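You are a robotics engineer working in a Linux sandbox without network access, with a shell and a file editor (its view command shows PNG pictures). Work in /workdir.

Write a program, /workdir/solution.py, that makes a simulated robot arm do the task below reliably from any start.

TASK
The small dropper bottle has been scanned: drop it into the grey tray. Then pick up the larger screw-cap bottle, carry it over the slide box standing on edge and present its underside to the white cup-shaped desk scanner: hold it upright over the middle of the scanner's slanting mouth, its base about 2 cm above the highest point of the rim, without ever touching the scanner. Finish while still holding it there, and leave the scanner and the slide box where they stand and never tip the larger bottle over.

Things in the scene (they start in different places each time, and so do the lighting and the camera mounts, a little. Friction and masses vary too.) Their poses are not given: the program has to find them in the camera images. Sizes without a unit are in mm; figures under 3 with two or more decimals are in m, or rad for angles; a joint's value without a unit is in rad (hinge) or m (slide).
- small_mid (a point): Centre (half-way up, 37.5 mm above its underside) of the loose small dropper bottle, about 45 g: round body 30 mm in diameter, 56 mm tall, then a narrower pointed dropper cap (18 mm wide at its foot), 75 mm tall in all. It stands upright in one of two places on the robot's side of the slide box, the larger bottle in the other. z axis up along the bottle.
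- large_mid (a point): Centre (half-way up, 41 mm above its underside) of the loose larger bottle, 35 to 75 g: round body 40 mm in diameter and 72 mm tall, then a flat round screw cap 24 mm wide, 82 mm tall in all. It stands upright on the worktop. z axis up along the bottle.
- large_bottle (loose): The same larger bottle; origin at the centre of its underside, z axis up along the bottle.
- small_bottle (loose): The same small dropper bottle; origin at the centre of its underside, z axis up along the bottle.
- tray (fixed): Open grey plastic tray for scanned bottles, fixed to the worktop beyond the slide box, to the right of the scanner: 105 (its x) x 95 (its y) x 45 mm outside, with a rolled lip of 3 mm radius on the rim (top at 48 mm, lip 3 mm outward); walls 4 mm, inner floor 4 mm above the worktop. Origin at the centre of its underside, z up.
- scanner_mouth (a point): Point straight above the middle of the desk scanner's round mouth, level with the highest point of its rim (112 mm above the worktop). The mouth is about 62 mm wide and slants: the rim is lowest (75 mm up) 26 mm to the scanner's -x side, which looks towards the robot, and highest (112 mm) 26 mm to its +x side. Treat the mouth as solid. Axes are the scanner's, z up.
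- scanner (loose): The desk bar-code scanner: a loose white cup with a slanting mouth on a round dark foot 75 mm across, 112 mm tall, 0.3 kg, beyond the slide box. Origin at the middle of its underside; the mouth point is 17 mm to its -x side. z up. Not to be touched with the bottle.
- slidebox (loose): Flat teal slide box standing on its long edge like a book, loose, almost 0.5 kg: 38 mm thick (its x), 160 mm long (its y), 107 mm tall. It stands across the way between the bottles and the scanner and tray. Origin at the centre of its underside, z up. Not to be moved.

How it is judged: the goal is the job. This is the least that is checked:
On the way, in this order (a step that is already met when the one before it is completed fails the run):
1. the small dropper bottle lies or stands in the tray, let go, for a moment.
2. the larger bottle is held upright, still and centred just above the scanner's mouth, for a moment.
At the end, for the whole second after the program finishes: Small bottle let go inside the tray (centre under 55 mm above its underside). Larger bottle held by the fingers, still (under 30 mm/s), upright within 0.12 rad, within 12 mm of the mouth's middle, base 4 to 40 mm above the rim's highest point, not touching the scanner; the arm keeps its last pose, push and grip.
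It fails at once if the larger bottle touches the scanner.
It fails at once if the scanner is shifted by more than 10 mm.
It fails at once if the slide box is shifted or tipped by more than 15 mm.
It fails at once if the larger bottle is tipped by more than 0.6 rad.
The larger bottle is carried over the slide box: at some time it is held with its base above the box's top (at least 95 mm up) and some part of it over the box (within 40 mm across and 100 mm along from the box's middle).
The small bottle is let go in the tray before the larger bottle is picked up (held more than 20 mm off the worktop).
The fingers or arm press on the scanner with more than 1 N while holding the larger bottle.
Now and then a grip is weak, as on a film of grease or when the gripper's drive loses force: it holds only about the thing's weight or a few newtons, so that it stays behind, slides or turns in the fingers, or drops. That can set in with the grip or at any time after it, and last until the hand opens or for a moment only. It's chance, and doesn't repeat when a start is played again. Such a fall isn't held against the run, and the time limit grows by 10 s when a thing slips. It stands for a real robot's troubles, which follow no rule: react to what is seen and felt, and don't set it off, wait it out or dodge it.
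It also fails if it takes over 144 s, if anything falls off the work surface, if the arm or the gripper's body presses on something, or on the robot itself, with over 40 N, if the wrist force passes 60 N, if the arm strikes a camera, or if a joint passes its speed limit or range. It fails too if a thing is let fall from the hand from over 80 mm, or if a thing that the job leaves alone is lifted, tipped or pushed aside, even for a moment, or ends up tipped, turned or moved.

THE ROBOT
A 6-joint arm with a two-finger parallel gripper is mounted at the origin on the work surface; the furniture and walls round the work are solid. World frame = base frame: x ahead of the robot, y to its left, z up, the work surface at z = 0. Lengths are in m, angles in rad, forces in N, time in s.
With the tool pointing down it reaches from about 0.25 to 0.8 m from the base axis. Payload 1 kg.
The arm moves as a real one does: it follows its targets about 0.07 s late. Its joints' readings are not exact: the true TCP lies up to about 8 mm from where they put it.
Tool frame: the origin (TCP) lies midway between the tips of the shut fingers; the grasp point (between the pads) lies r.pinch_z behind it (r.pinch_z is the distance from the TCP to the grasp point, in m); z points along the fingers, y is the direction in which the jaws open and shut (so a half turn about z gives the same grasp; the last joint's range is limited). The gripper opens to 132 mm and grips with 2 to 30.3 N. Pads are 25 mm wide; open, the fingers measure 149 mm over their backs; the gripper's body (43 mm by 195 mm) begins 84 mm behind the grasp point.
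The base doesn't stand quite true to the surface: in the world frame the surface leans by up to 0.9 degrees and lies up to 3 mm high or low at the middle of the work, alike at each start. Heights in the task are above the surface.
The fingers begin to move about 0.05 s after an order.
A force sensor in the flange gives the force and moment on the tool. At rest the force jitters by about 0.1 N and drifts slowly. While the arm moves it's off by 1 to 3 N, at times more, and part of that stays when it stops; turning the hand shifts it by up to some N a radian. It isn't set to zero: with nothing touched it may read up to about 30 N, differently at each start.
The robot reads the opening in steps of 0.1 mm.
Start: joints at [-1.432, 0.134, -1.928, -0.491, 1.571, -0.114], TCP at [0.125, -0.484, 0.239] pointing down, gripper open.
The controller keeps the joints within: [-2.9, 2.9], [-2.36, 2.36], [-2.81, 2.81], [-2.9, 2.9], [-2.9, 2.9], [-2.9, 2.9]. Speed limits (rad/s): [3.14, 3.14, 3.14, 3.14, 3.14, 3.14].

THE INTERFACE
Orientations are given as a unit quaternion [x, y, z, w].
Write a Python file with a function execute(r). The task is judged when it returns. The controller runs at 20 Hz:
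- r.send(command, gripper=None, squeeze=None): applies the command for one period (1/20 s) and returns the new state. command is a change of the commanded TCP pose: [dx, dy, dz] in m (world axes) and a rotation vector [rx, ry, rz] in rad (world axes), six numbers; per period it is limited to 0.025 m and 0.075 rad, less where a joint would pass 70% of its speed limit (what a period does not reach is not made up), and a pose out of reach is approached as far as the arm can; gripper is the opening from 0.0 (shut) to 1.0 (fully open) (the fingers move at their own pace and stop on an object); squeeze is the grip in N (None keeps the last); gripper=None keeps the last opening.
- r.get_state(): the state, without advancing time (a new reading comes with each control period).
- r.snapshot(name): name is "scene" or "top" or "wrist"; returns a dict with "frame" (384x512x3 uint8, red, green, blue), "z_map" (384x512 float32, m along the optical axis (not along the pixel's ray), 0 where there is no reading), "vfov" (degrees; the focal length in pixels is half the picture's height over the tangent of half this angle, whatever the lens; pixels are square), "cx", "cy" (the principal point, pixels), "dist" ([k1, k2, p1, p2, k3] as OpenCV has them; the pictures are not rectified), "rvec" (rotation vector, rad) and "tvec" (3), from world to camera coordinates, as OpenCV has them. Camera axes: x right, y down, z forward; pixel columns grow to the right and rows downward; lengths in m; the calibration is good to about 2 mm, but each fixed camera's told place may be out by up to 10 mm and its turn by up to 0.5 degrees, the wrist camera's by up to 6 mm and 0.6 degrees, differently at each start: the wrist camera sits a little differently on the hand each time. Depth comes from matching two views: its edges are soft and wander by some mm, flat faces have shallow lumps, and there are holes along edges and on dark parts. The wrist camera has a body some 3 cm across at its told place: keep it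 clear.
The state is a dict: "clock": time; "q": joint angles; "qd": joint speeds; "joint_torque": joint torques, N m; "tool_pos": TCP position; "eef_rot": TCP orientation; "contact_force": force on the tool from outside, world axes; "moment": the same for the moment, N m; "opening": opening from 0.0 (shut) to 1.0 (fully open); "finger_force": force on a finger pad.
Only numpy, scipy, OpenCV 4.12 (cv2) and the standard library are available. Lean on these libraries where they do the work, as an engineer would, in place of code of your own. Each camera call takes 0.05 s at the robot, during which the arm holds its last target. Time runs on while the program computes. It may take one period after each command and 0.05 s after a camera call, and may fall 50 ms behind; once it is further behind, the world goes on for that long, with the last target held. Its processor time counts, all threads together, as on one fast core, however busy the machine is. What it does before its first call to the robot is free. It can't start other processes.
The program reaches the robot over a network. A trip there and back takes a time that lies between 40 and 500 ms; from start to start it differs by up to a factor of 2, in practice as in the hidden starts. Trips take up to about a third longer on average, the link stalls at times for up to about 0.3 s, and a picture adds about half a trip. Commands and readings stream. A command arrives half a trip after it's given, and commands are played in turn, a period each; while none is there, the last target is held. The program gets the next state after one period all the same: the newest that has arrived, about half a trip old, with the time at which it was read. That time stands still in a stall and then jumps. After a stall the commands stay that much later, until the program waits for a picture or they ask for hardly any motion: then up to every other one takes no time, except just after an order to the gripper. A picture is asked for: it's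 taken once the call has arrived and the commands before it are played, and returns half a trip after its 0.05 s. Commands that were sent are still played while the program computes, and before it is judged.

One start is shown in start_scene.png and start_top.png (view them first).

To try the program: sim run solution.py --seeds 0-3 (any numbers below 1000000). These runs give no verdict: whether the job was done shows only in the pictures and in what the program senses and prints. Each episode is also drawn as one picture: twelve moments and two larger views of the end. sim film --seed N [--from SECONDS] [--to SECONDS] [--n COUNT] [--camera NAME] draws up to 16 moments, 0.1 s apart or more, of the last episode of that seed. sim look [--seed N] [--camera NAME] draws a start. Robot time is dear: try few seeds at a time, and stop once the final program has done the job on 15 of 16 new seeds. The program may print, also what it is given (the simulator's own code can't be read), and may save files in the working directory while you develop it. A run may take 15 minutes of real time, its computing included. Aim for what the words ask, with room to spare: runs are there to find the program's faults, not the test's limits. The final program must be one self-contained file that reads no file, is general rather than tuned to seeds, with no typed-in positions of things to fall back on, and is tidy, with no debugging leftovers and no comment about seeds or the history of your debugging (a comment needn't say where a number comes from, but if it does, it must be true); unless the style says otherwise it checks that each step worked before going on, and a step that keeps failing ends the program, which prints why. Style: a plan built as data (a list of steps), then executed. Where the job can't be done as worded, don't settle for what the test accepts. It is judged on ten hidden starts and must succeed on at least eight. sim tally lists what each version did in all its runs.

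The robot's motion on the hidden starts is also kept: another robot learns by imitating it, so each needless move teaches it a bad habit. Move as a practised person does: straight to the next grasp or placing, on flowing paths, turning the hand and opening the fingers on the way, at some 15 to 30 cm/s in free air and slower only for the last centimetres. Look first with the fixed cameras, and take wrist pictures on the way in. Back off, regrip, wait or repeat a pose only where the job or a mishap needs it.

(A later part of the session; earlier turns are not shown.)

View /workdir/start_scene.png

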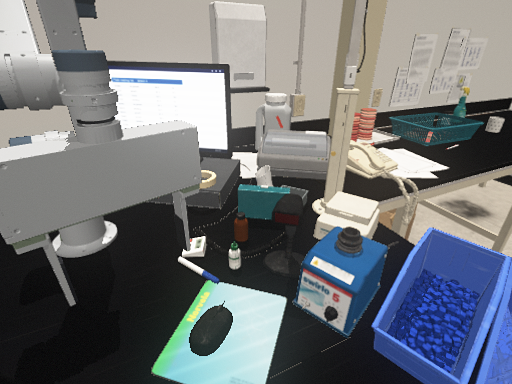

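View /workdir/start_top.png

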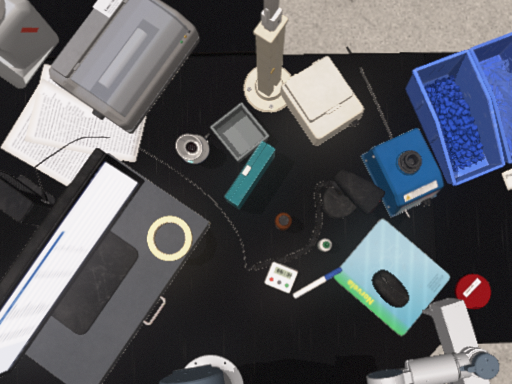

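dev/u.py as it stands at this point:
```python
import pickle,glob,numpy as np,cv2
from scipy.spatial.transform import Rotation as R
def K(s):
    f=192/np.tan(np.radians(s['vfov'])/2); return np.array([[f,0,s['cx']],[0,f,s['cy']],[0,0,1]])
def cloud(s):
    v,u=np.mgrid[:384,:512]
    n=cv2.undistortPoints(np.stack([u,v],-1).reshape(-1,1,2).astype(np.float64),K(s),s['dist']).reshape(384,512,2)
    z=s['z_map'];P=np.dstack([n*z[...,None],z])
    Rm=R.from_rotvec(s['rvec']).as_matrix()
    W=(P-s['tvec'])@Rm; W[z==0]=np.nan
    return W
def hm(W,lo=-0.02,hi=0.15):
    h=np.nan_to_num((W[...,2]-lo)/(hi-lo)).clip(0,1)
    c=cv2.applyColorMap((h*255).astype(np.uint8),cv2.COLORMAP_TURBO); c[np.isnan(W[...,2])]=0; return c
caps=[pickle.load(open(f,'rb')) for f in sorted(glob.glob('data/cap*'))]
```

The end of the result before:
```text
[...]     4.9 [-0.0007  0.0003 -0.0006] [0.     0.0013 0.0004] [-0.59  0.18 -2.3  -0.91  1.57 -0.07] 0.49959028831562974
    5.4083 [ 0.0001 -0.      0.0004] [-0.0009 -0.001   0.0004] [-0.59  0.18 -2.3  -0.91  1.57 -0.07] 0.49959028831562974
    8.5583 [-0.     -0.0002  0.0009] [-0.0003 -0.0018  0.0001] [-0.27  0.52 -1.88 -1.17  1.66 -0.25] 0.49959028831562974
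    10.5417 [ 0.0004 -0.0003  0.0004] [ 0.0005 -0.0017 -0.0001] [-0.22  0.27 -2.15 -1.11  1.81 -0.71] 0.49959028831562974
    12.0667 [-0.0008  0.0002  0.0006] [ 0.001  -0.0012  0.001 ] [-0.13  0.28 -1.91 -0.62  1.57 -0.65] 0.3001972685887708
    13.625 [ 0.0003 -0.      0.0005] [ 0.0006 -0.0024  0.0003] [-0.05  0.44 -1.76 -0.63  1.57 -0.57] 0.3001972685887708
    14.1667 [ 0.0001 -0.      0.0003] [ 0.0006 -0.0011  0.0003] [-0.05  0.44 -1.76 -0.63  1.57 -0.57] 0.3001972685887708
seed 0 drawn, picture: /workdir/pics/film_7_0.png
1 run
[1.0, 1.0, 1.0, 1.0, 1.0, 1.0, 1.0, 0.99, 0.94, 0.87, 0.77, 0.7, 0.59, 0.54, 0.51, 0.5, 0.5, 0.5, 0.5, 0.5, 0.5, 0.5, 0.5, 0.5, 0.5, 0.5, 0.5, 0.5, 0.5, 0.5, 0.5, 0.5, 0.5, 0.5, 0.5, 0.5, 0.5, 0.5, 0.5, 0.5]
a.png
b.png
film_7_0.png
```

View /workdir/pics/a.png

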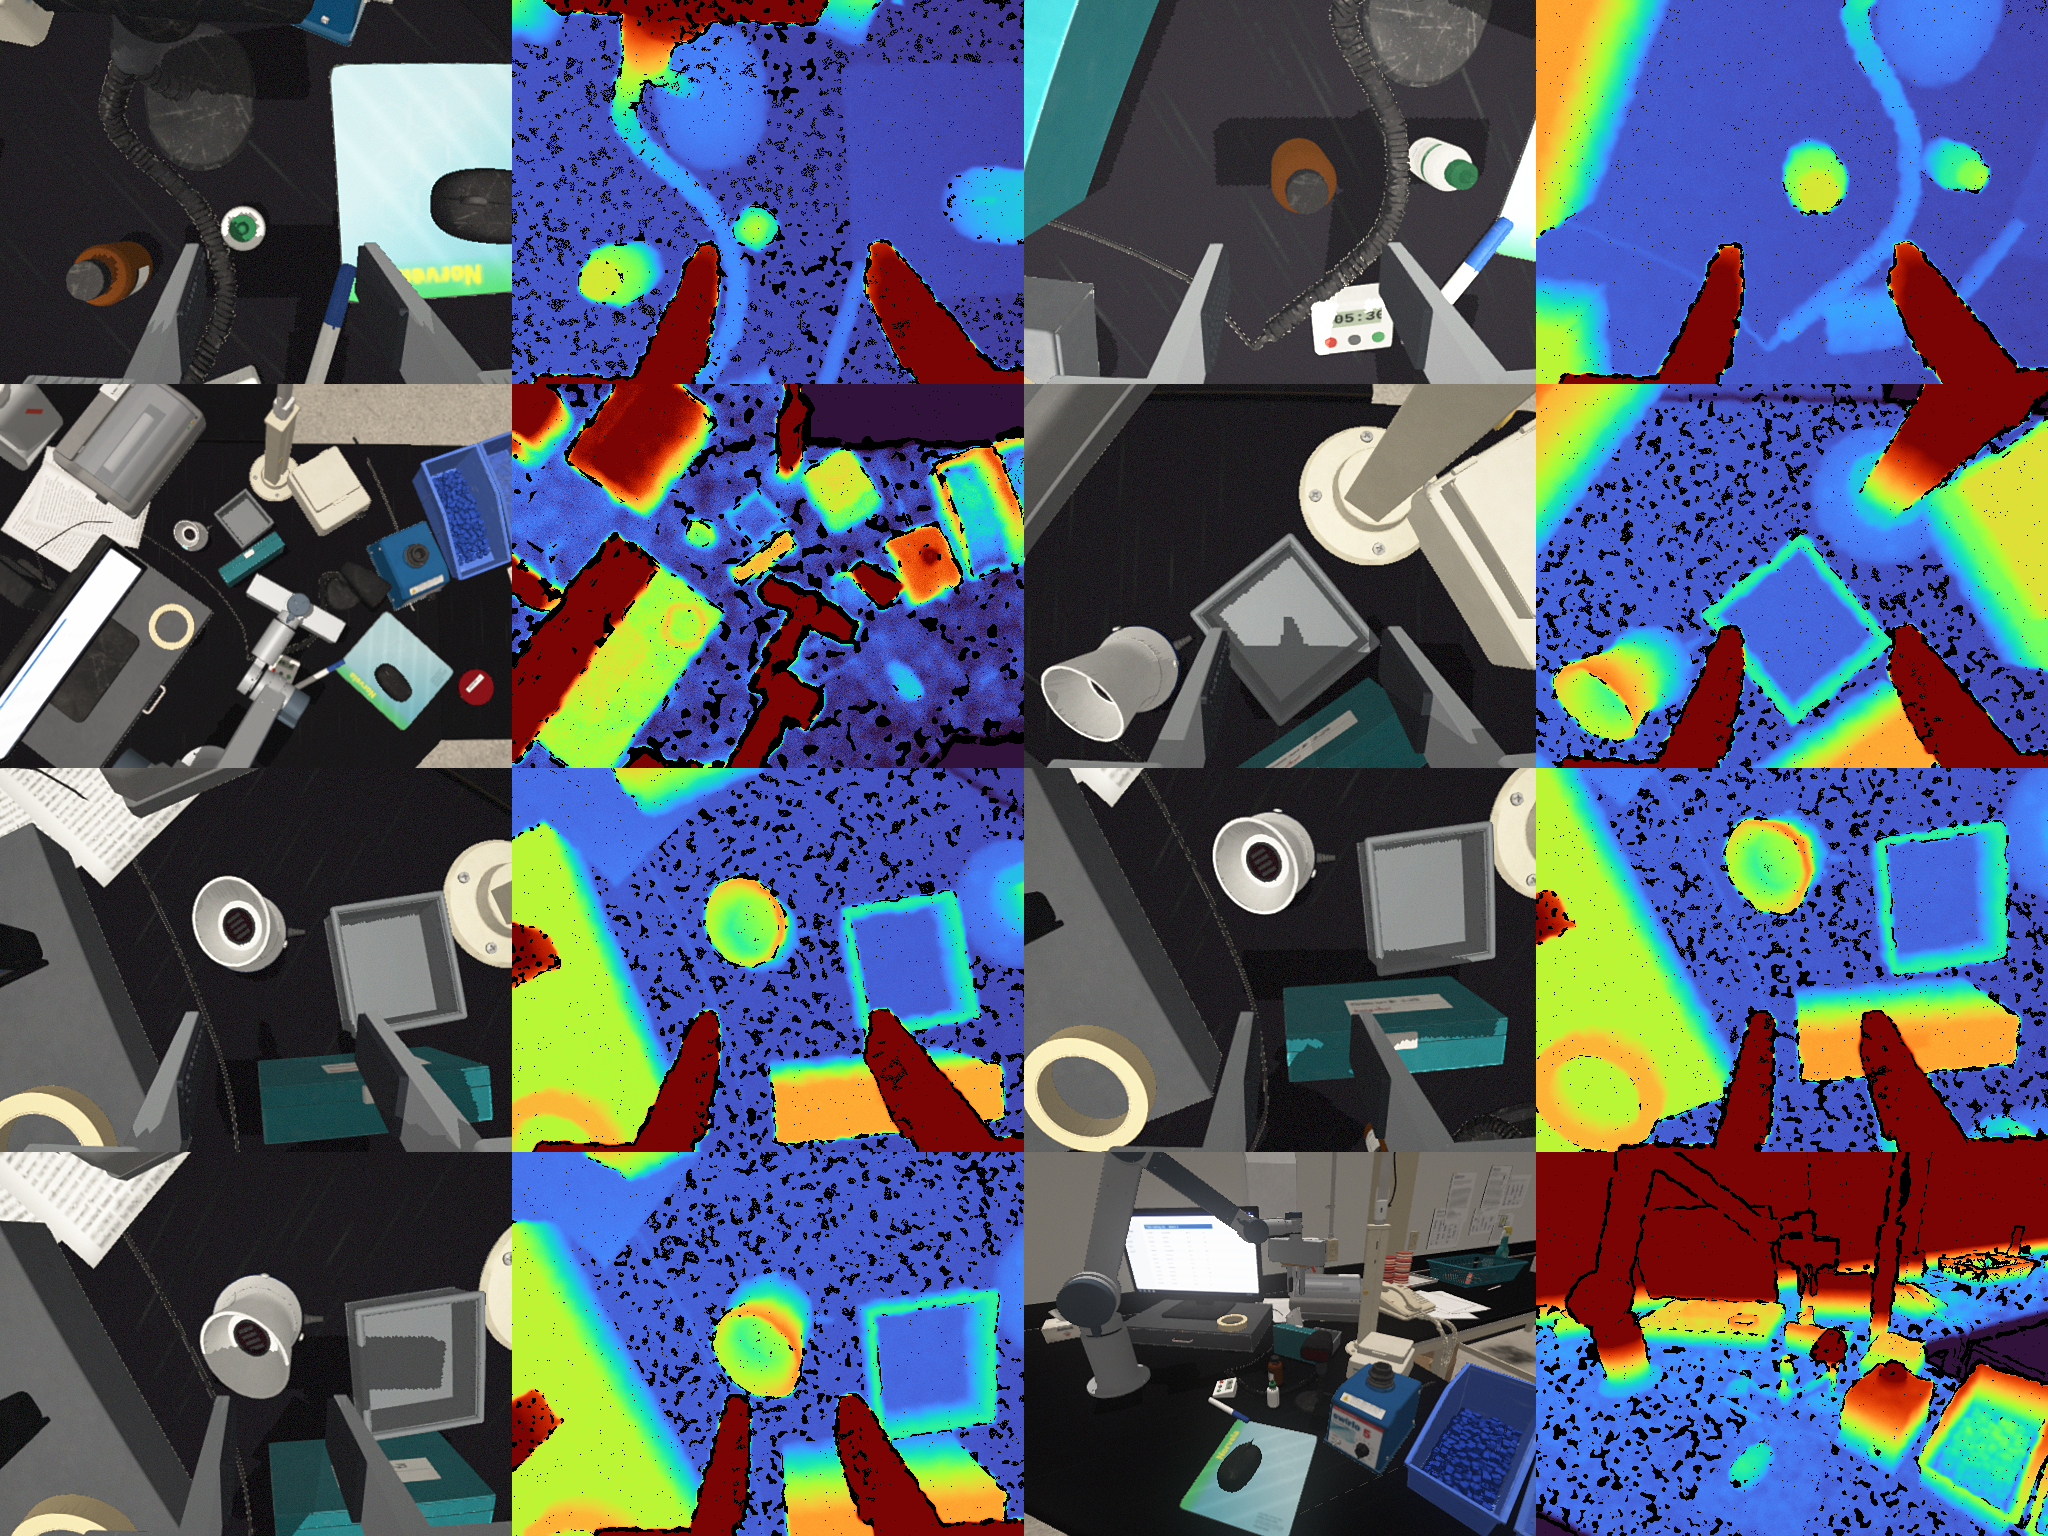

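```bash
cd /workdir; cat > dev/v5.py <<'E'
from u import *
log,pics=pickle.load(open('data/fly.pkl','rb'))
def crop(i,u,v,h=64):
    s=pics[i][1];W=cloud(s)[v-h:v+h,u-h:u+h];f=s['frame'][v-h:v+h,u-h:u+h,::-1]
    return cv2.resize(np.vstack([f,hm(W,0,.12)]),None,fx=3,fy=3,interpolation=cv2.INTER_NEAREST),W,f
def scat(W,f,c,yaw):
    P=W.reshape(-1,3)-[c[0],c[1],0];ok=np.isfinite(P[:,0]);P=P[ok]*1000
    im=np.zeros((400,384,3),np.uint8)
    for p in P:
        a=np.hypot(p[0],p[1]) if yaw is None else p[0]*np.cos(yaw)+p[1]*np.sin(yaw)
        cv2.circle(im,(int(192+a*3),int(370-p[2]*3)),0,(255,255,255))
    for z in(0,56,75,82,112):cv2.line(im,(0,370-z*3),(384,370-z*3),(0,0,200))
    return im
o=[]
for i,u,v,top,yaw in((2,415,165,.055,None),(2,280,178,.075,None),(5,238,155,.07,-.5),(6,240,98,.07,-.5),(7,228,185,.07,-.5)):
    im,W,f=crop(i,u,v);m=W[...,2]>top;c=np.median(W[m],0);print(c)
    o.append(np.vstack([im,scat(W,f,c,yaw)]))
cv2.imwrite('pics/a.png',np.hstack(o))
E
python3 dev/v5.py
```

View /workdir/pics/a.png

View /workdir/pics/film_7_0.png

```text
[ 0.35388451 -0.28699589  0.05897505]
[ 0.39587867 -0.20309655  0.07802673]
[0.58913971 0.04754581 0.08229539]
[0.58517658 0.0369773  0.08292223]
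[0.58499251 0.03867645 0.08427055]
```

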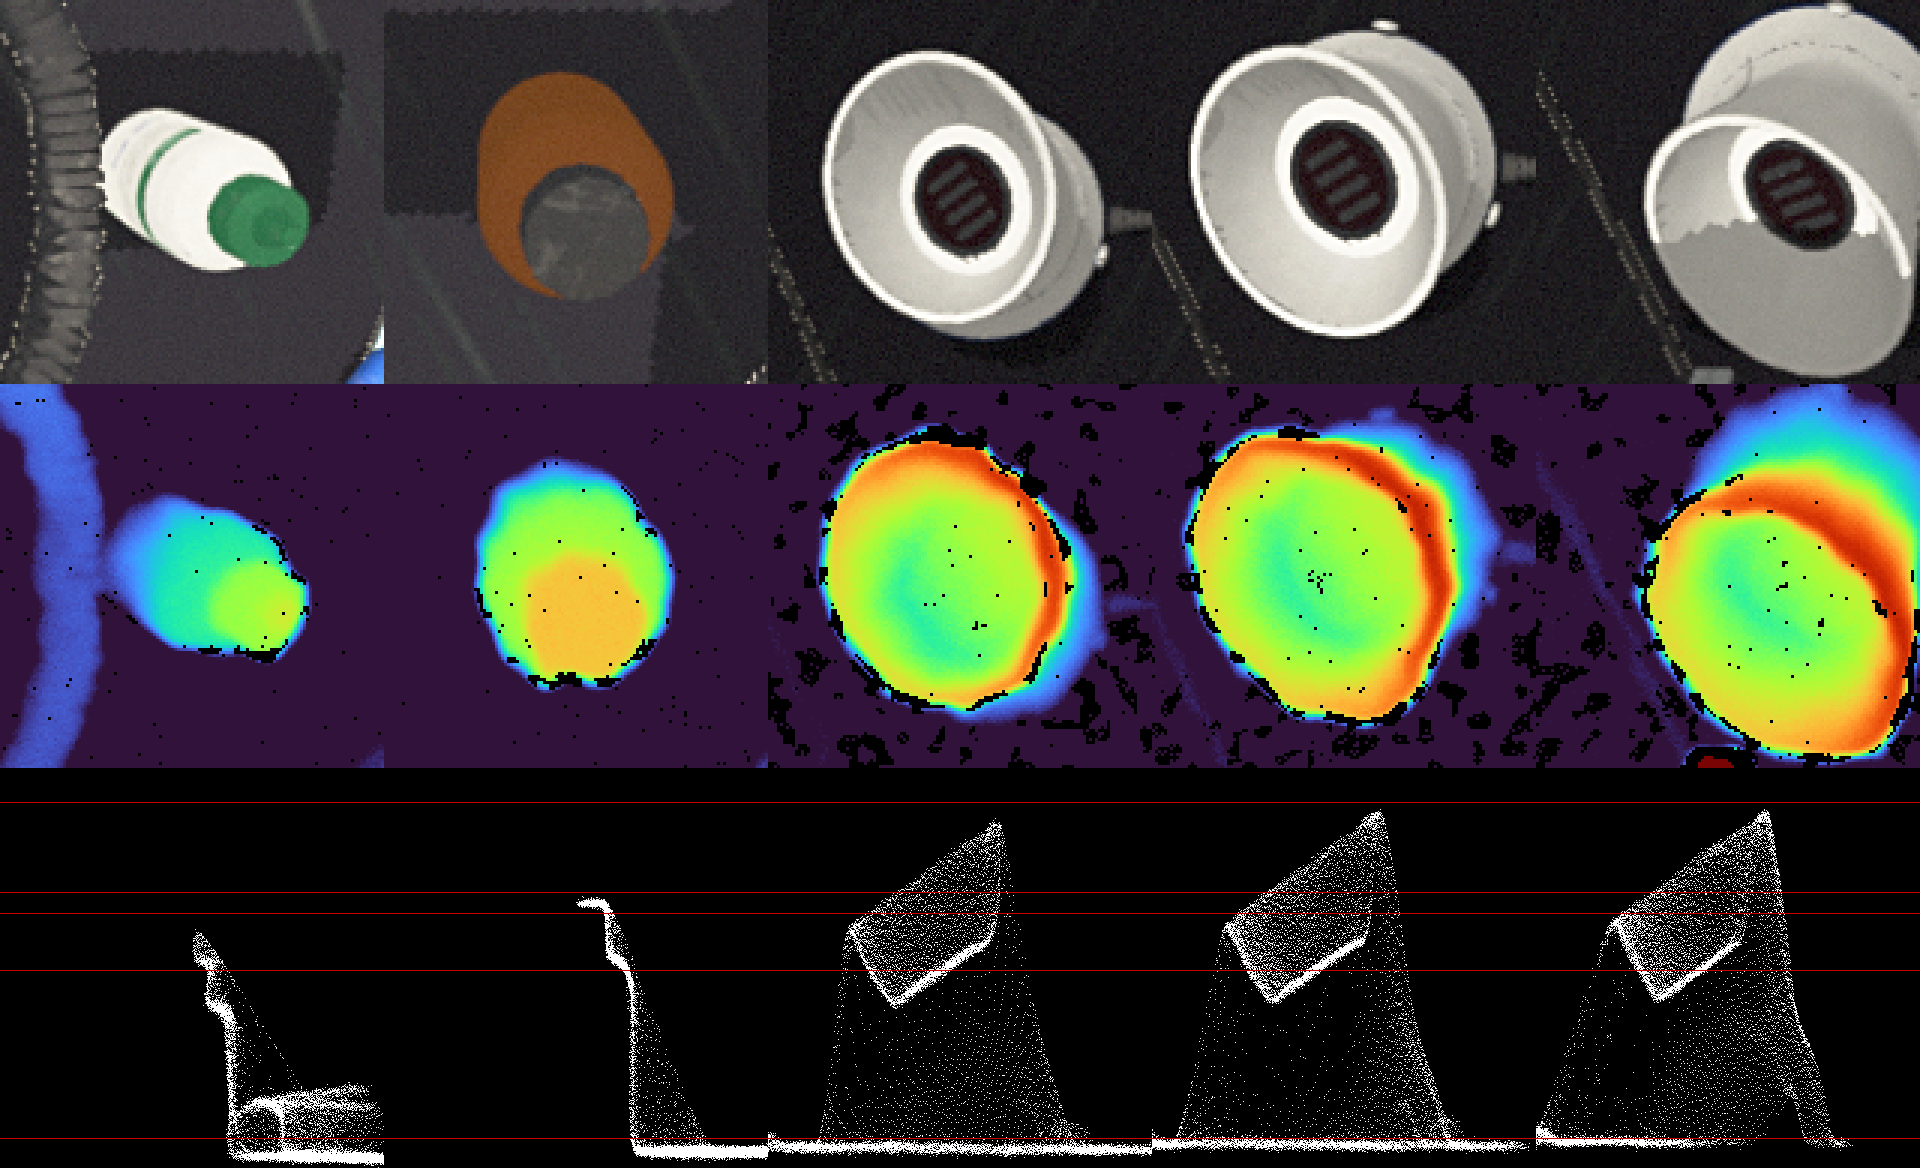

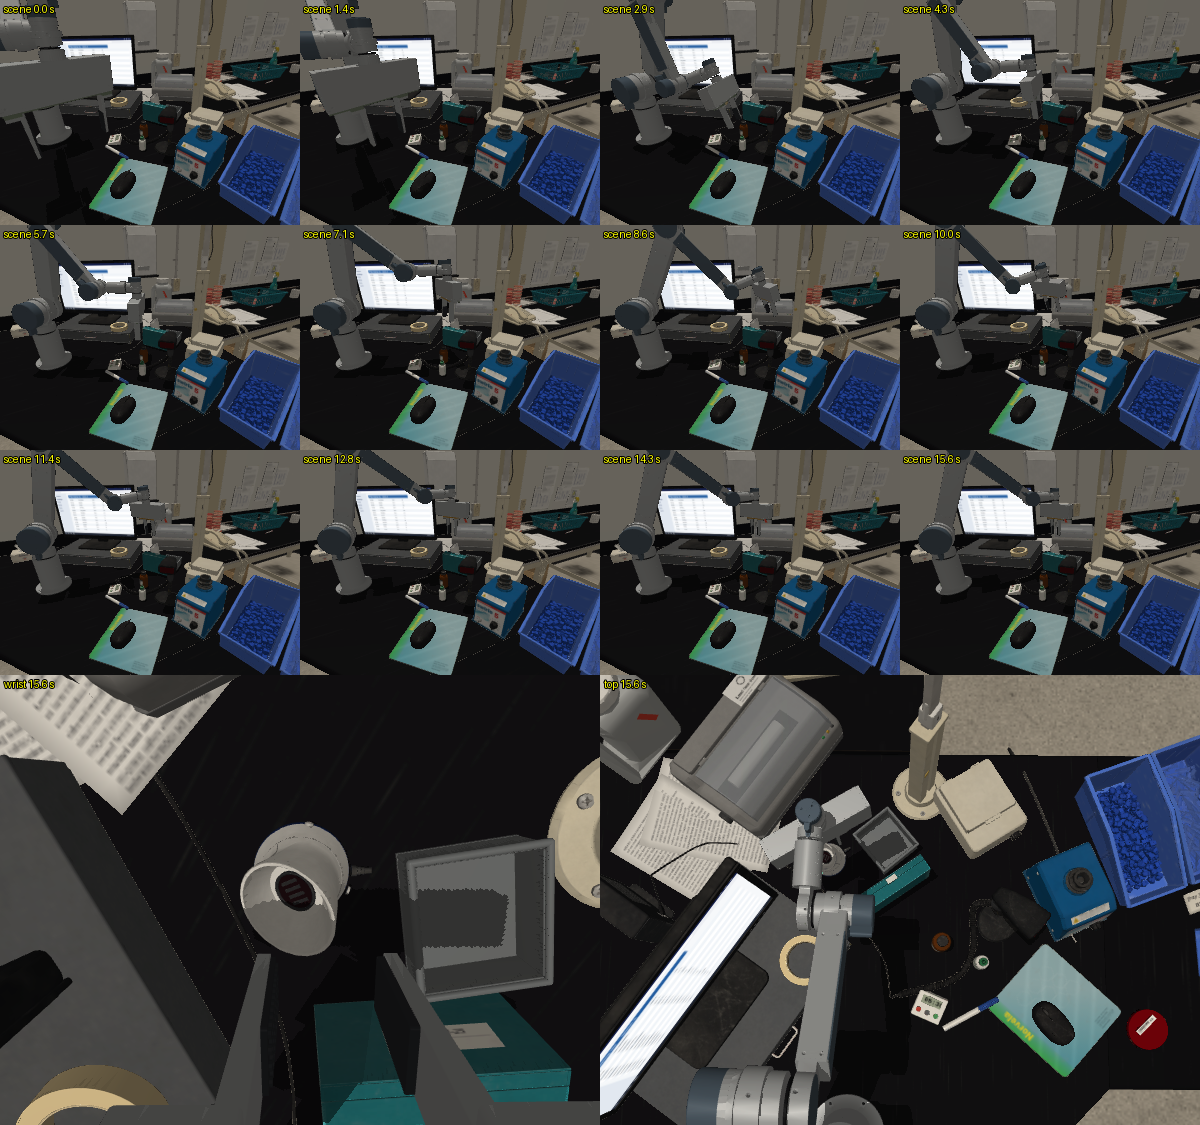

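```bash
cd /workdir; cat > dev/p1.py <<'E'
"""Drop the dropper bottle into the tray, then present the larger bottle to the desk scanner.

The top camera gives the layout and a height map for clearance; the wrist camera, calibrated
on the fingers, gives the precise poses on the way in. The job is the list PLAN at the end.
"""
from dataclasses import dataclass

import cv2
import numpy as np
from scipy import ndimage
from scipy.optimize import least_squares
from scipy.spatial.transform import Rotation, Slerp

UP = np.array([0.0, 0.0, 1.0])
PERIOD = 0.05

# The hand, in the tool frame.
MAX_OPENING = 0.132
PAD_HALF_WIDTH = 0.0125
PAD_LENGTH = 0.051
FINGER_THICKNESS = 0.0085
BODY_START = 0.0955
BODY_HALF = (0.0215, 0.0975)
CAMERA_AT = np.array([0.075, -0.009, -0.154])
CAMERA_RADIUS = 0.02

# The things.
BOX_HEIGHT = 0.107
TRAY_SIZE, TRAY_RIM, TRAY_FLOOR = (0.111, 0.101), 0.048, 0.004
RIM_TOP, RIM_LOW, RIM_REACH = 0.112, 0.075, 0.026
FUNNEL = np.array([(0, -0.028), (0.019, -0.028), (0.030, 0)])   # (radius, depth) about the mouth's axis


@dataclass(frozen=True, eq=False)
class Bottle:
    name: str
    profile: np.ndarray     # outline as (radius, height)
    colour: str             # the colour that marks it ...
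    mark_height: float      # ... and the height at which that colour shows from above
    grip_height: float      # of the fingertips above the underside

    @property
    def radius(self):
        return self.profile[:, 0].max()

    @property
    def height(self):
        return self.profile[:, 1].max()


SMALL = Bottle("small bottle", np.array([(0, 0), (15, 0), (15, 47), (13, 51), (9, 53), (9, 64), (4, 66), (2, 75), (0, 75)]) / 1000,
               "green", 0.066, 0.028)
LARGE = Bottle("larger bottle", np.array([(0, 0), (20, 0), (20, 58), (17, 64), (12, 67), (12, 82), (0, 82)]) / 1000,
               "amber", 0.055, 0.028)

COLOURS = {                 # HSV bounds
    "teal": ((80, 90, 40), (98, 255, 255)),
    "green": ((55, 70, 35), (80, 255, 255)),
    "amber": ((2, 120, 30), (20, 255, 255)),
    "pale": ((0, 0, 56), (180, 75, 255)),
}


class Failure(Exception):
    """A step did not work."""


def unit(v):
    return v / np.linalg.norm(v)


def at_height(p, z):
    return np.array([p[0], p[1], z])


def fit_plane(points, band):
    """Coefficients (a, b, c) of the level-ish plane z = a x + b y + c that most points lie on."""
    counts, edges = np.histogram(points[:, 2], np.arange(-0.05, 0.05, band))
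    plane = np.array([0, 0, edges[counts.argmax()] + band / 2])
    design = np.c_[points[:, :2], np.ones(len(points))]
    for width in (2 * band, 1.5 * band, band, band):
        near = np.abs(design @ plane - points[:, 2]) < width
        plane = np.linalg.lstsq(design[near], points[near, 2], rcond=None)[0]
    return plane


class View:
    """One colour and depth picture, with a world point for each pixel."""
    _rays = {}

    def __init__(self, shot):
        rows, cols = shot["z_map"].shape
        focal = rows / 2 / np.tan(np.radians(shot["vfov"]) / 2)
        self.matrix = np.array([[focal, 0, shot["cx"]], [0, focal, shot["cy"]], [0, 0, 1]])
        self.dist = np.asarray(shot["dist"], float)
        self.turn = Rotation.from_rotvec(shot["rvec"]).as_matrix()
        self.eye = -self.turn.T @ shot["tvec"]
        self.hsv = cv2.cvtColor(shot["frame"], cv2.COLOR_RGB2HSV)
        lens = self.matrix.tobytes() + self.dist.tobytes()
        if lens not in self._rays:
            pixels = np.mgrid[:rows, :cols][::-1].reshape(2, -1).T.astype(np.float32)
            flat = cv2.undistortPoints(pixels[:, None], self.matrix, self.dist).reshape(rows, cols, 2)
            self._rays[lens] = np.dstack([flat, np.ones((rows, cols), np.float32)])
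        self.rays = self._rays[lens] @ self.turn.astype(np.float32)
        depth = cv2.medianBlur(shot["z_map"].astype(np.float32), 3)
        self.valid = depth > 0
        self.points = self.rays * depth[..., None] + self.eye.astype(np.float32)

    def shift(self, offset):
        self.eye = self.eye + offset
        self.points += np.float32(offset)

    def level(self):
        """Take the worktop's apparent lean and height out of the points' heights."""
        plane = fit_plane(self.points[::4, ::4][self.valid[::4, ::4]], 0.006)
        self.points[..., 2] -= self.points[..., :2] @ plane[:2] + plane[2]

    def mask(self, colour):
        return cv2.inRange(self.hsv, *COLOURS[colour]) > 0

    def on_level(self, pixels, z):
        """Where the rays of the chosen pixels meet the height z."""
        rays = self.rays[pixels]
        return self.eye + rays * ((z - self.eye[2]) / rays[..., 2:])

    def plan_view(self, image, centre, z, half, step):
        """The image resampled on a world grid (rows along x) at height z, and that grid."""
        ticks = np.arange(-half, half + step / 2, step)
        grid = np.stack(np.meshgrid(centre[0] + ticks, centre[1] + ticks, [z], indexing="ij"), -1)[:, :, 0]
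        pixels = cv2.projectPoints(grid.reshape(-1, 3) - self.eye, cv2.Rodrigues(self.turn)[0], np.zeros(3),
                                   self.matrix, self.dist)[0]
        pixels = pixels.reshape(len(ticks), len(ticks), 2).astype(np.float32)
        return cv2.remap(image.astype(np.float32), pixels, None, cv2.INTER_LINEAR), grid


def blobs(mask, least):
    """Index arrays of the mask's connected parts with at least `least` pixels."""
    labels, _ = ndimage.label(mask, np.ones((3, 3)))
    return [part for part in ndimage.value_indices(labels, ignore_value=0).values() if len(part[0]) >= least]


# ---------------------------------------------------------------- the layout, from the top camera

def find_box(top):
    """Middle of the slide box, its long direction, and the direction across it away from the robot."""
    z = top.points[..., 2]
    for part in sorted(blobs(top.mask("teal") & top.valid & (np.abs(z - BOX_HEIGHT) < 0.025), 200), key=lambda p: -len(p[0])):
        corners = cv2.boxPoints(cv2.minAreaRect(np.float32(top.on_level(part, BOX_HEIGHT)[:, :2])))
        short, long = sorted((corners[1] - corners[0], corners[2] - corners[1]), key=np.linalg.norm)
        if 0.12 < np.linalg.norm(long) < 0.19 and np.linalg.norm(short) < 0.065:
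            middle = at_height(corners.mean(0), 0)
            across = unit(at_height(short, 0))
            return middle, unit(at_height(long, 0)), across * np.sign(across @ middle)
    raise Failure("the slide box is not in sight")


def find_tray(top, box, across):
    """Middle of the tray: a pale, low rectangle of the right size on the dark worktop beyond the box."""
    step = 0.002
    low = ~top.valid | (top.points[..., 2] < TRAY_RIM + 0.015)
    evidence = np.where(top.mask("teal"), 0.0, np.where(top.mask("pale") & low, 1.0, -1.0))
    image, grid = top.plan_view(evidence, box + 0.12 * across, TRAY_RIM, 0.2, step)
    beyond = (grid - box) @ across > 0.04
    x, y = np.mgrid[-45:46, -45:46] * step
    best = (0, None)
    for yaw in np.radians(np.arange(0, 180, 7.5)):
        outside = np.maximum(np.abs(x * np.cos(yaw) + y * np.sin(yaw)) - TRAY_SIZE[0] / 2,
                             np.abs(y * np.cos(yaw) - x * np.sin(yaw)) - TRAY_SIZE[1] / 2)
        inner, border = outside < 0, (outside >= 0) & (outside < 0.01)
        score = cv2.filter2D(image, -1, np.float32(inner / inner.sum() - border / border.sum()) / 2) * beyond
        if score.max() > best[0]:
            best = (score.max(), grid.reshape(-1, 3)[score.argmax()])
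    if best[0] < 0.55:
        raise Failure("the tray is not in sight")
    return at_height(best[1], 0)


def find_scanner(top, box, across):
    """Rough place of the scanner's mouth: a pale, raised, free-standing disc beyond the box."""
    step = 0.003
    z = top.points[..., 2]
    raised = top.valid & (z > 0.045) & ~top.mask("teal")
    cup = raised & top.mask("pale") & (z < RIM_TOP + 0.02)
    centre, height = box + 0.12 * across, (RIM_TOP + RIM_LOW) / 2
    cup, grid = top.plan_view(cup, centre, height, 0.21, step)
    raised, _ = top.plan_view(raised, centre, height, 0.21, step)
    radius = np.hypot(*np.mgrid[-20:21, -20:21]) * step
    disc, ring = radius < 0.031, (radius > 0.042) & (radius < 0.06)
    score = cv2.filter2D(cup, -1, np.float32(disc / disc.sum())) - cv2.filter2D(raised, -1, np.float32(2 * ring / ring.sum()))
    score *= (grid - box) @ across > 0.04
    if score.max() < 0.35:
        raise Failure("the scanner is not in sight")
    return at_height(grid[score > 0.9 * score.max()].mean(0), RIM_TOP)


def spot_bottle(top, bottle, box, across):
    """Rough place of a standing bottle on the robot's side of the box, by its colour."""
    width = 0.018 if bottle is SMALL else 2 * bottle.radius
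    best = (np.inf, None)
    for part in blobs(top.mask(bottle.colour), 12):
        centre, radius = cv2.minEnclosingCircle(np.float32(top.on_level(part, bottle.mark_height)[:, :2]))
        place = at_height(centre, 0)
        if (place - box) @ across > -0.03 or np.linalg.norm(place - box) > 0.45:
            continue
        heights = top.points[part][top.valid[part], 2]
        rise = np.percentile(heights, 80) if len(heights) else 0.025
        misfit = abs(np.log(2 * radius / width)) + 20 * max(0, 0.04 - rise) + 20 * max(0, rise - 0.1)
        if misfit < best[0]:
            best = (misfit, place)
    if best[0] > 0.8:
        raise Failure(f"the {bottle.name} is not in sight")
    return best[1]


class Obstacles:
    """Distance to whatever stands on the worktop, each thing taken as solid down to the surface."""
    STEP, REACH = 0.005, 0.05
    LOW, SHAPE = np.array([0.0, -0.75, 0.0]), (190, 250, 80)

    def __init__(self, points):
        cells = np.round((points[:, :2] - self.LOW[:2]) / self.STEP).astype(int)
        inside = ((cells >= 0) & (cells < self.SHAPE[:2])).all(1)
        heights = np.zeros(self.SHAPE[:2], np.float32)
        np.maximum.at(heights, tuple(cells[inside].T), points[inside, 2])
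        flat = np.array([cv2.distanceTransform(np.uint8(heights < (k - 0.5) * self.STEP), cv2.DIST_L2, 3)
                         for k in range(self.SHAPE[2])])
        flat = np.minimum(flat, self.REACH / self.STEP) ** 2
        squared = flat.copy()
        for k in range(1, round(self.REACH / self.STEP)):
            np.minimum(squared[k:], flat[:-k] + k * k, out=squared[k:])
        self.field = np.sqrt(squared).transpose(1, 2, 0) * self.STEP
        self.offset = np.zeros(3)

    def distance(self, points):
        cells = (points - self.offset - self.LOW) / self.STEP
        return ndimage.map_coordinates(self.field, np.moveaxis(cells, -1, 0), order=1, mode="nearest")


def hand_turn(yaw, lean=0.0):
    """Fingers down, the camera's side facing `yaw`, the wrist leant back from that side by `lean`."""
    return Rotation.from_euler("ZYX", [yaw, -lean, np.pi])
E
cat > dev/t1.py <<'E'
from u import *
from p1 import *
import time
np.set_printoptions(linewidth=250,precision=3,suppress=True)
body=np.array([(x,y,z) for x in(-.0215,0,.0215) for y in np.linspace(-.0975,.0975,14) for z in(-.0955,-.125,-.16)])
for d in caps:
    t=time.time();top=View(d['top']);top.level();t1=time.time()
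    box,al,ac=find_box(top);tray=find_tray(top,box,ac);t2=time.time();sc=find_scanner(top,box,ac);s=spot_bottle(top,SMALL,box,ac);l=spot_bottle(top,LARGE,box,ac);t3=time.time()
    ob=Obstacles(top.points[top.valid]);print(box,np.degrees(np.arctan2(ac[1],ac[0])).round(),tray,sc,s,l,np.diff([t,t1,t2,t3,time.time()]),(tray-box)@ac)
    yaws=np.arange(-120,151,15);print(' '*12,yaws)
    for nm,p in(('outer',min(s,l,key=lambda p:p[1])+[0,0,.028]),('tray ',tray+[0,0,.038])):
        for lean in(0,10,20):
            o=[]
            for y in yaws:
                T=hand_turn(np.radians(y),np.radians(lean));o.append(1000*min(ob.distance(p+T.apply(body)).min(),ob.distance(p+T.apply(CAMERA_AT[None]))[0]-.02))
            print(nm,'%6d'%lean,'['+' '.join('%4d'%x for x in o))
E
python3 dev/t1.py
```

```text
[ 0.509 -0.101  0.   ] 50.0 [ 0.628 -0.095  0.   ] [0.587 0.026 0.112] [ 0.389 -0.192  0.   ] [ 0.349 -0.302  0.   ] [0.027 0.073 0.016 0.097] 0.08091698755110141
             [-120 -105  -90  -75  -60  -45  -30  -15    0   15   30   45   60   75   90  105  120  135  150]
outer      0 [   0    0    3   11   -5  -13   -8    5   20   17    0    0    0    0    3   23   29   29   29
outer     10 [   0    1   16   24   17   14   16   25   29   29    9    0    0    0    0    0   20   28   29
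outer     20 [   0    9   29   29   29   29   29   29   29   29   27    0    0    0    0    0    0    2    4
tray       0 [   2    0   17   29   15    7    7   19   29   29   15    0    2    0   17   29   29   29   29
tray      10 [   2    9   29   29   28   28   28   29   29   29   29    9    0    0    0   17   29   29   29
tray      20 [   3   25   29   26   20   20   22   20   24   29   29   24    3    0    0    0   10   22   26
[ 0.522 -0.103  0.   ] 37.0 [ 0.631 -0.079  0.   ] [0.58  0.05  0.112] [ 0.36  -0.286  0.   ] [ 0.407 -0.199  0.   ] [0.006 0.067 0.017 0.085] 0.10095609251417458
             [-120 -105  -90  -75  -60  -45  -30  -15    0   15   30   45   60   75   90  105  120  135  150]
outer      0 [   0    0    2    5   -7   -7   -1    4   20    7    0    0    0    0    2   24   29   29   29
outer     10 [   0    0   17   23   19   20   24   28   29   23    0    0    0    0    0    1   20   29   29
outer     20 [   0    9   29   29   29   29   29   29   29   29   15    0    0    0    0    0    0    9    7
tray       0 [  13   18   29   25   23   18   22   29   29   29   17   15   13   18   29   25   24   23   27
tray      10 [  17   29   29   28   23   22   18   24   29   29   29   15   13    4    9   18   22   27   29
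tray      20 [  22   29   29   24   17   16   14   13   17   25   29   23   13    3    0    6   22   29   29
[ 0.517 -0.096  0.   ] 37.0 [ 0.62  -0.083  0.   ] [0.573 0.04  0.112] [ 0.371 -0.276  0.   ] [ 0.4   -0.174  0.   ] [0.006 0.067 0.017 0.065] 0.09017152956317286
             [-120 -105  -90  -75  -60  -45  -30  -15    0   15   30   45   60   75   90  105  120  135  150]
outer      0 [   0    0    6    2   -3   -6   -2    8   17    0    0    0    0    0    6   26   29   29   29
outer     10 [   0    0   18   24   22   22   23   28   29   12    0    0    0    0    0    2   23   29   29
outer     20 [   0   12   29   29   20   25   29   29   29   28    5    0    0    0    0    0    0   12    5
tray       0 [  20   18   28   28   28   25   23   29   29   29   29   19   20   18   28   28   28   29   29
tray      10 [  20   26   29   27   23   24   27   28   29   29   29   26   20   15    8   24   29   29   29
tray      20 [  20   29   29   23   17   15   16   20   21   28   29   25   17   15    2    1   22   29   29
[ 0.503 -0.078  0.   ] 36.0 [ 0.617 -0.071  0.   ] [ 0.594 -0.015  0.112] [ 0.323 -0.267  0.   ] [ 0.394 -0.156  0.   ] [0.006 0.069 0.017 0.074] 0.09671482080060895
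             [-120 -105  -90  -75  -60  -45  -30  -15    0   15   30   45   60   75   90  105  120  135  150]
outer      0 [  13   14   25   29   21   17   18   27   29   29   13   14   13   14   25   29   29   29   29
outer     10 [  15   22   29   29   29   29   29   29   29   29   23   15   11    5    6   18   29   29   29
outer     20 [  18   29   29   29   29   29   29   29   29   29   29   18   11    0    0    0   13   29   29
tray       0 [  13   12   25   28   23   16   16   27   29   29   19   12   13   12   25   28   28   28   29
tray      10 [  14   19   29   24   23   24   23   28   29   29   29   16   13    5    4   23   27   29   29
tray      20 [  16   29   29   22   15   15   15   15   24   29   29   25   13    5    0    1   19   29   29
[ 0.495 -0.09   0.   ] 47.0 [ 0.618 -0.093  0.   ] [0.57  0.051 0.112] [ 0.328 -0.273  0.   ] [ 0.393 -0.179  0.   ] [0.006 0.067 0.017 0.064] 0.08224159357696674
             [-120 -105  -90  -75  -60  -45  -30  -15    0   15   30   45   60   75   90  105  120  135  150]
outer      0 [   3   11   23   21   10    6   17   24   29   23    2    4    3   11   23   29   29   29   29
outer     10 [  10   18   29   29   29   29   29   29   29   29   13    4    1    0    5   18   29   29   29
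outer     20 [  14   29   29   29   29   29   29   29   29   29   29    6    0    0    0    0   15   26   23
tray       0 [   5    3   12   29   20   11    7   17   29   29   17    3    5    3   12   29   29   29   29
tray      10 [   4   10   28   25   23   28   28   29   29   29   29   12    5    2    0   14   29   29   29
tray      20 [   5   20   29   22   15   17   20   20   24   28   29   26    8    1    0    0    8   20   27
[ 0.501 -0.089  0.   ] 37.0 [ 0.625 -0.08   0.   ] [ 0.598 -0.047  0.112] [ 0.389 -0.172  0.   ] [ 0.351 -0.288  0.   ] [0.006 0.068 0.016 0.063] 0.10347132156244182
             [-120 -105  -90  -75  -60  -45  -30  -15    0   15   30   45   60   75   90  105  120  135  150]
outer      0 [   0    0   12    7   -2   -5    0   12   27   10    0    0    0    0   12   27   29   29   29
outer     10 [   0    6   23   26   24   23   25   29   29   26    1    0    0    0    0    5   26   29   29
outer     20 [   2   17   29   29   29   29   29   29   29   29   18    0    0    0    0    0    0   13   10
tray       0 [  17   14   29   29   29   21   21   29   29   29   22   15   17   14   29   29   29   29   29
tray      10 [  17   27   29   24   23   23   29   29   29   29   29   21   17    9   10   28   29   29   29
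tray      20 [  20   29   29   19   13   15   19   24   29   29   29   22   14    9    0    4   23   29   29
```

```bash
cd /workdir; cat > dev/t2.py <<'E'
from u import *
from p1 import *
np.set_printoptions(linewidth=250,precision=4,suppress=True)
ims=[]
for d in caps:
    top=View(d['top']);top.level();box,al,across=find_box(top)
    step = 0.003
    z = top.points[..., 2]
    raised = top.valid & (z > 0.045) & ~top.mask("teal")
    cup = raised & top.mask("pale") & (z < RIM_TOP + 0.02)
    centre, height = box + 0.12 * across, (RIM_TOP + RIM_LOW) / 2
    cup, grid = top.plan_view(cup, centre, height, 0.21, step)
    raised, _ = top.plan_view(raised, centre, height, 0.21, step)
    radius = np.hypot(*np.mgrid[-20:21, -20:21]) * step
    disc, ring = radius < 0.031, (radius > 0.042) & (radius < 0.06)
    score = cv2.filter2D(cup, -1, np.float32(disc / disc.sum())) - cv2.filter2D(raised, -1, np.float32(2 * ring / ring.sum()))
    ims.append(np.vstack([cup,raised,score.clip(0,1)]))
cv2.imwrite('pics/a.png',cv2.resize(np.hstack(ims)*255,None,fx=2,fy=2))
# finger geometry
log,pics=pickle.load(open('data/fly.pkl','rb'))
for s,st in [(d['wrist'],d['state']) for d in caps]+[(s,st) for n,s,st in pics if n=='wrist']:
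    v=View(s);T=R.from_quat(st['eef_rot']).as_matrix();P=(v.points[v.valid]-st['tool_pos'])@T;P=P[(P[:,2]<-.005)&(P[:,2]>-.07)&(abs(P[:,0])<.025)]
    g=st['opening']*.066;x,y,z=P.T
    pad=(z>-.04)&(z<-.015)
    ys=[np.median(y[pad&(abs(x)<.004)&(abs(y-k*g)<.01)]) for k in(-1,1)];y0=np.mean(ys);out=abs(y-y0)-g
    x0=np.median(x[pad&(out>.0015)&(out<.005)&(x>.003)])
    z0=np.median(z[(z<-.04)&(out>.0006)&(out<.0016)&(x<x0-.003)&(x>x0-.018)])
    # tip from colour: walk along front edge
    tips=[]
    for k in(-1,1):
        zz=np.arange(-.015,.015,.0002);Q=np.c_[0*zz+x0,0*zz+y0+k*(g+.003),zz]@T.T+st['tool_pos']
        px=cv2.projectPoints(Q,s['rvec'],s['tvec'],v.matrix,v.dist)[0].astype(np.float32)
        val=cv2.remap(s['frame'].mean(2).astype(np.float32),px,None,cv2.INTER_LINEAR).ravel();gr=abs(np.gradient(ndimage.gaussian_filter1d(val,2)));tips.append(zz[gr.argmax()]-z0)
    print(np.array([x0-.0125,y0,z0,(ys[1]-ys[0])-2*g,*tips])*1000)
E
python3 dev/t2.py
```

View /workdir/pics/a.png

```text
[  0.0389   0.4792 -52.9423  -0.2314  52.1423  52.1423]
[ -3.7285   2.2845 -50.7982  -0.137   50.1982  51.3982]
[ -4.677    0.9982 -49.8406  -0.3038  53.0406  50.6406]
[ -2.5232  -3.7066 -51.434   -0.5253  51.234   51.834 ]
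[  0.7445   0.3923 -44.9286   0.4411  50.1286  51.9286]
[  4.2769   1.7295 -48.5327  -0.9828  52.7327  50.5327]
[ -3.4692   2.0621 -51.4361   0.0798  50.8361  51.4361]
[ -4.7794   2.4589 -49.4178  -0.278   51.0178  51.4178]
[ -3.9165   2.2731 -51.2534  -0.1685  59.0534  51.8534]
[ -3.6079   2.4214 -51.1565  -0.1703  51.1565  51.5565]
[ -3.5404   2.2348 -53.2077  -0.134   51.6077  65.6077]
[ -3.7869   2.4383 -51.5126  -0.1543  59.7126  52.5126]
[ WARN:0@0.497] global loadsave.cpp:1063 imwrite_ Unsupported depth image for selected encoder is fallbacked to CV_8U.
```

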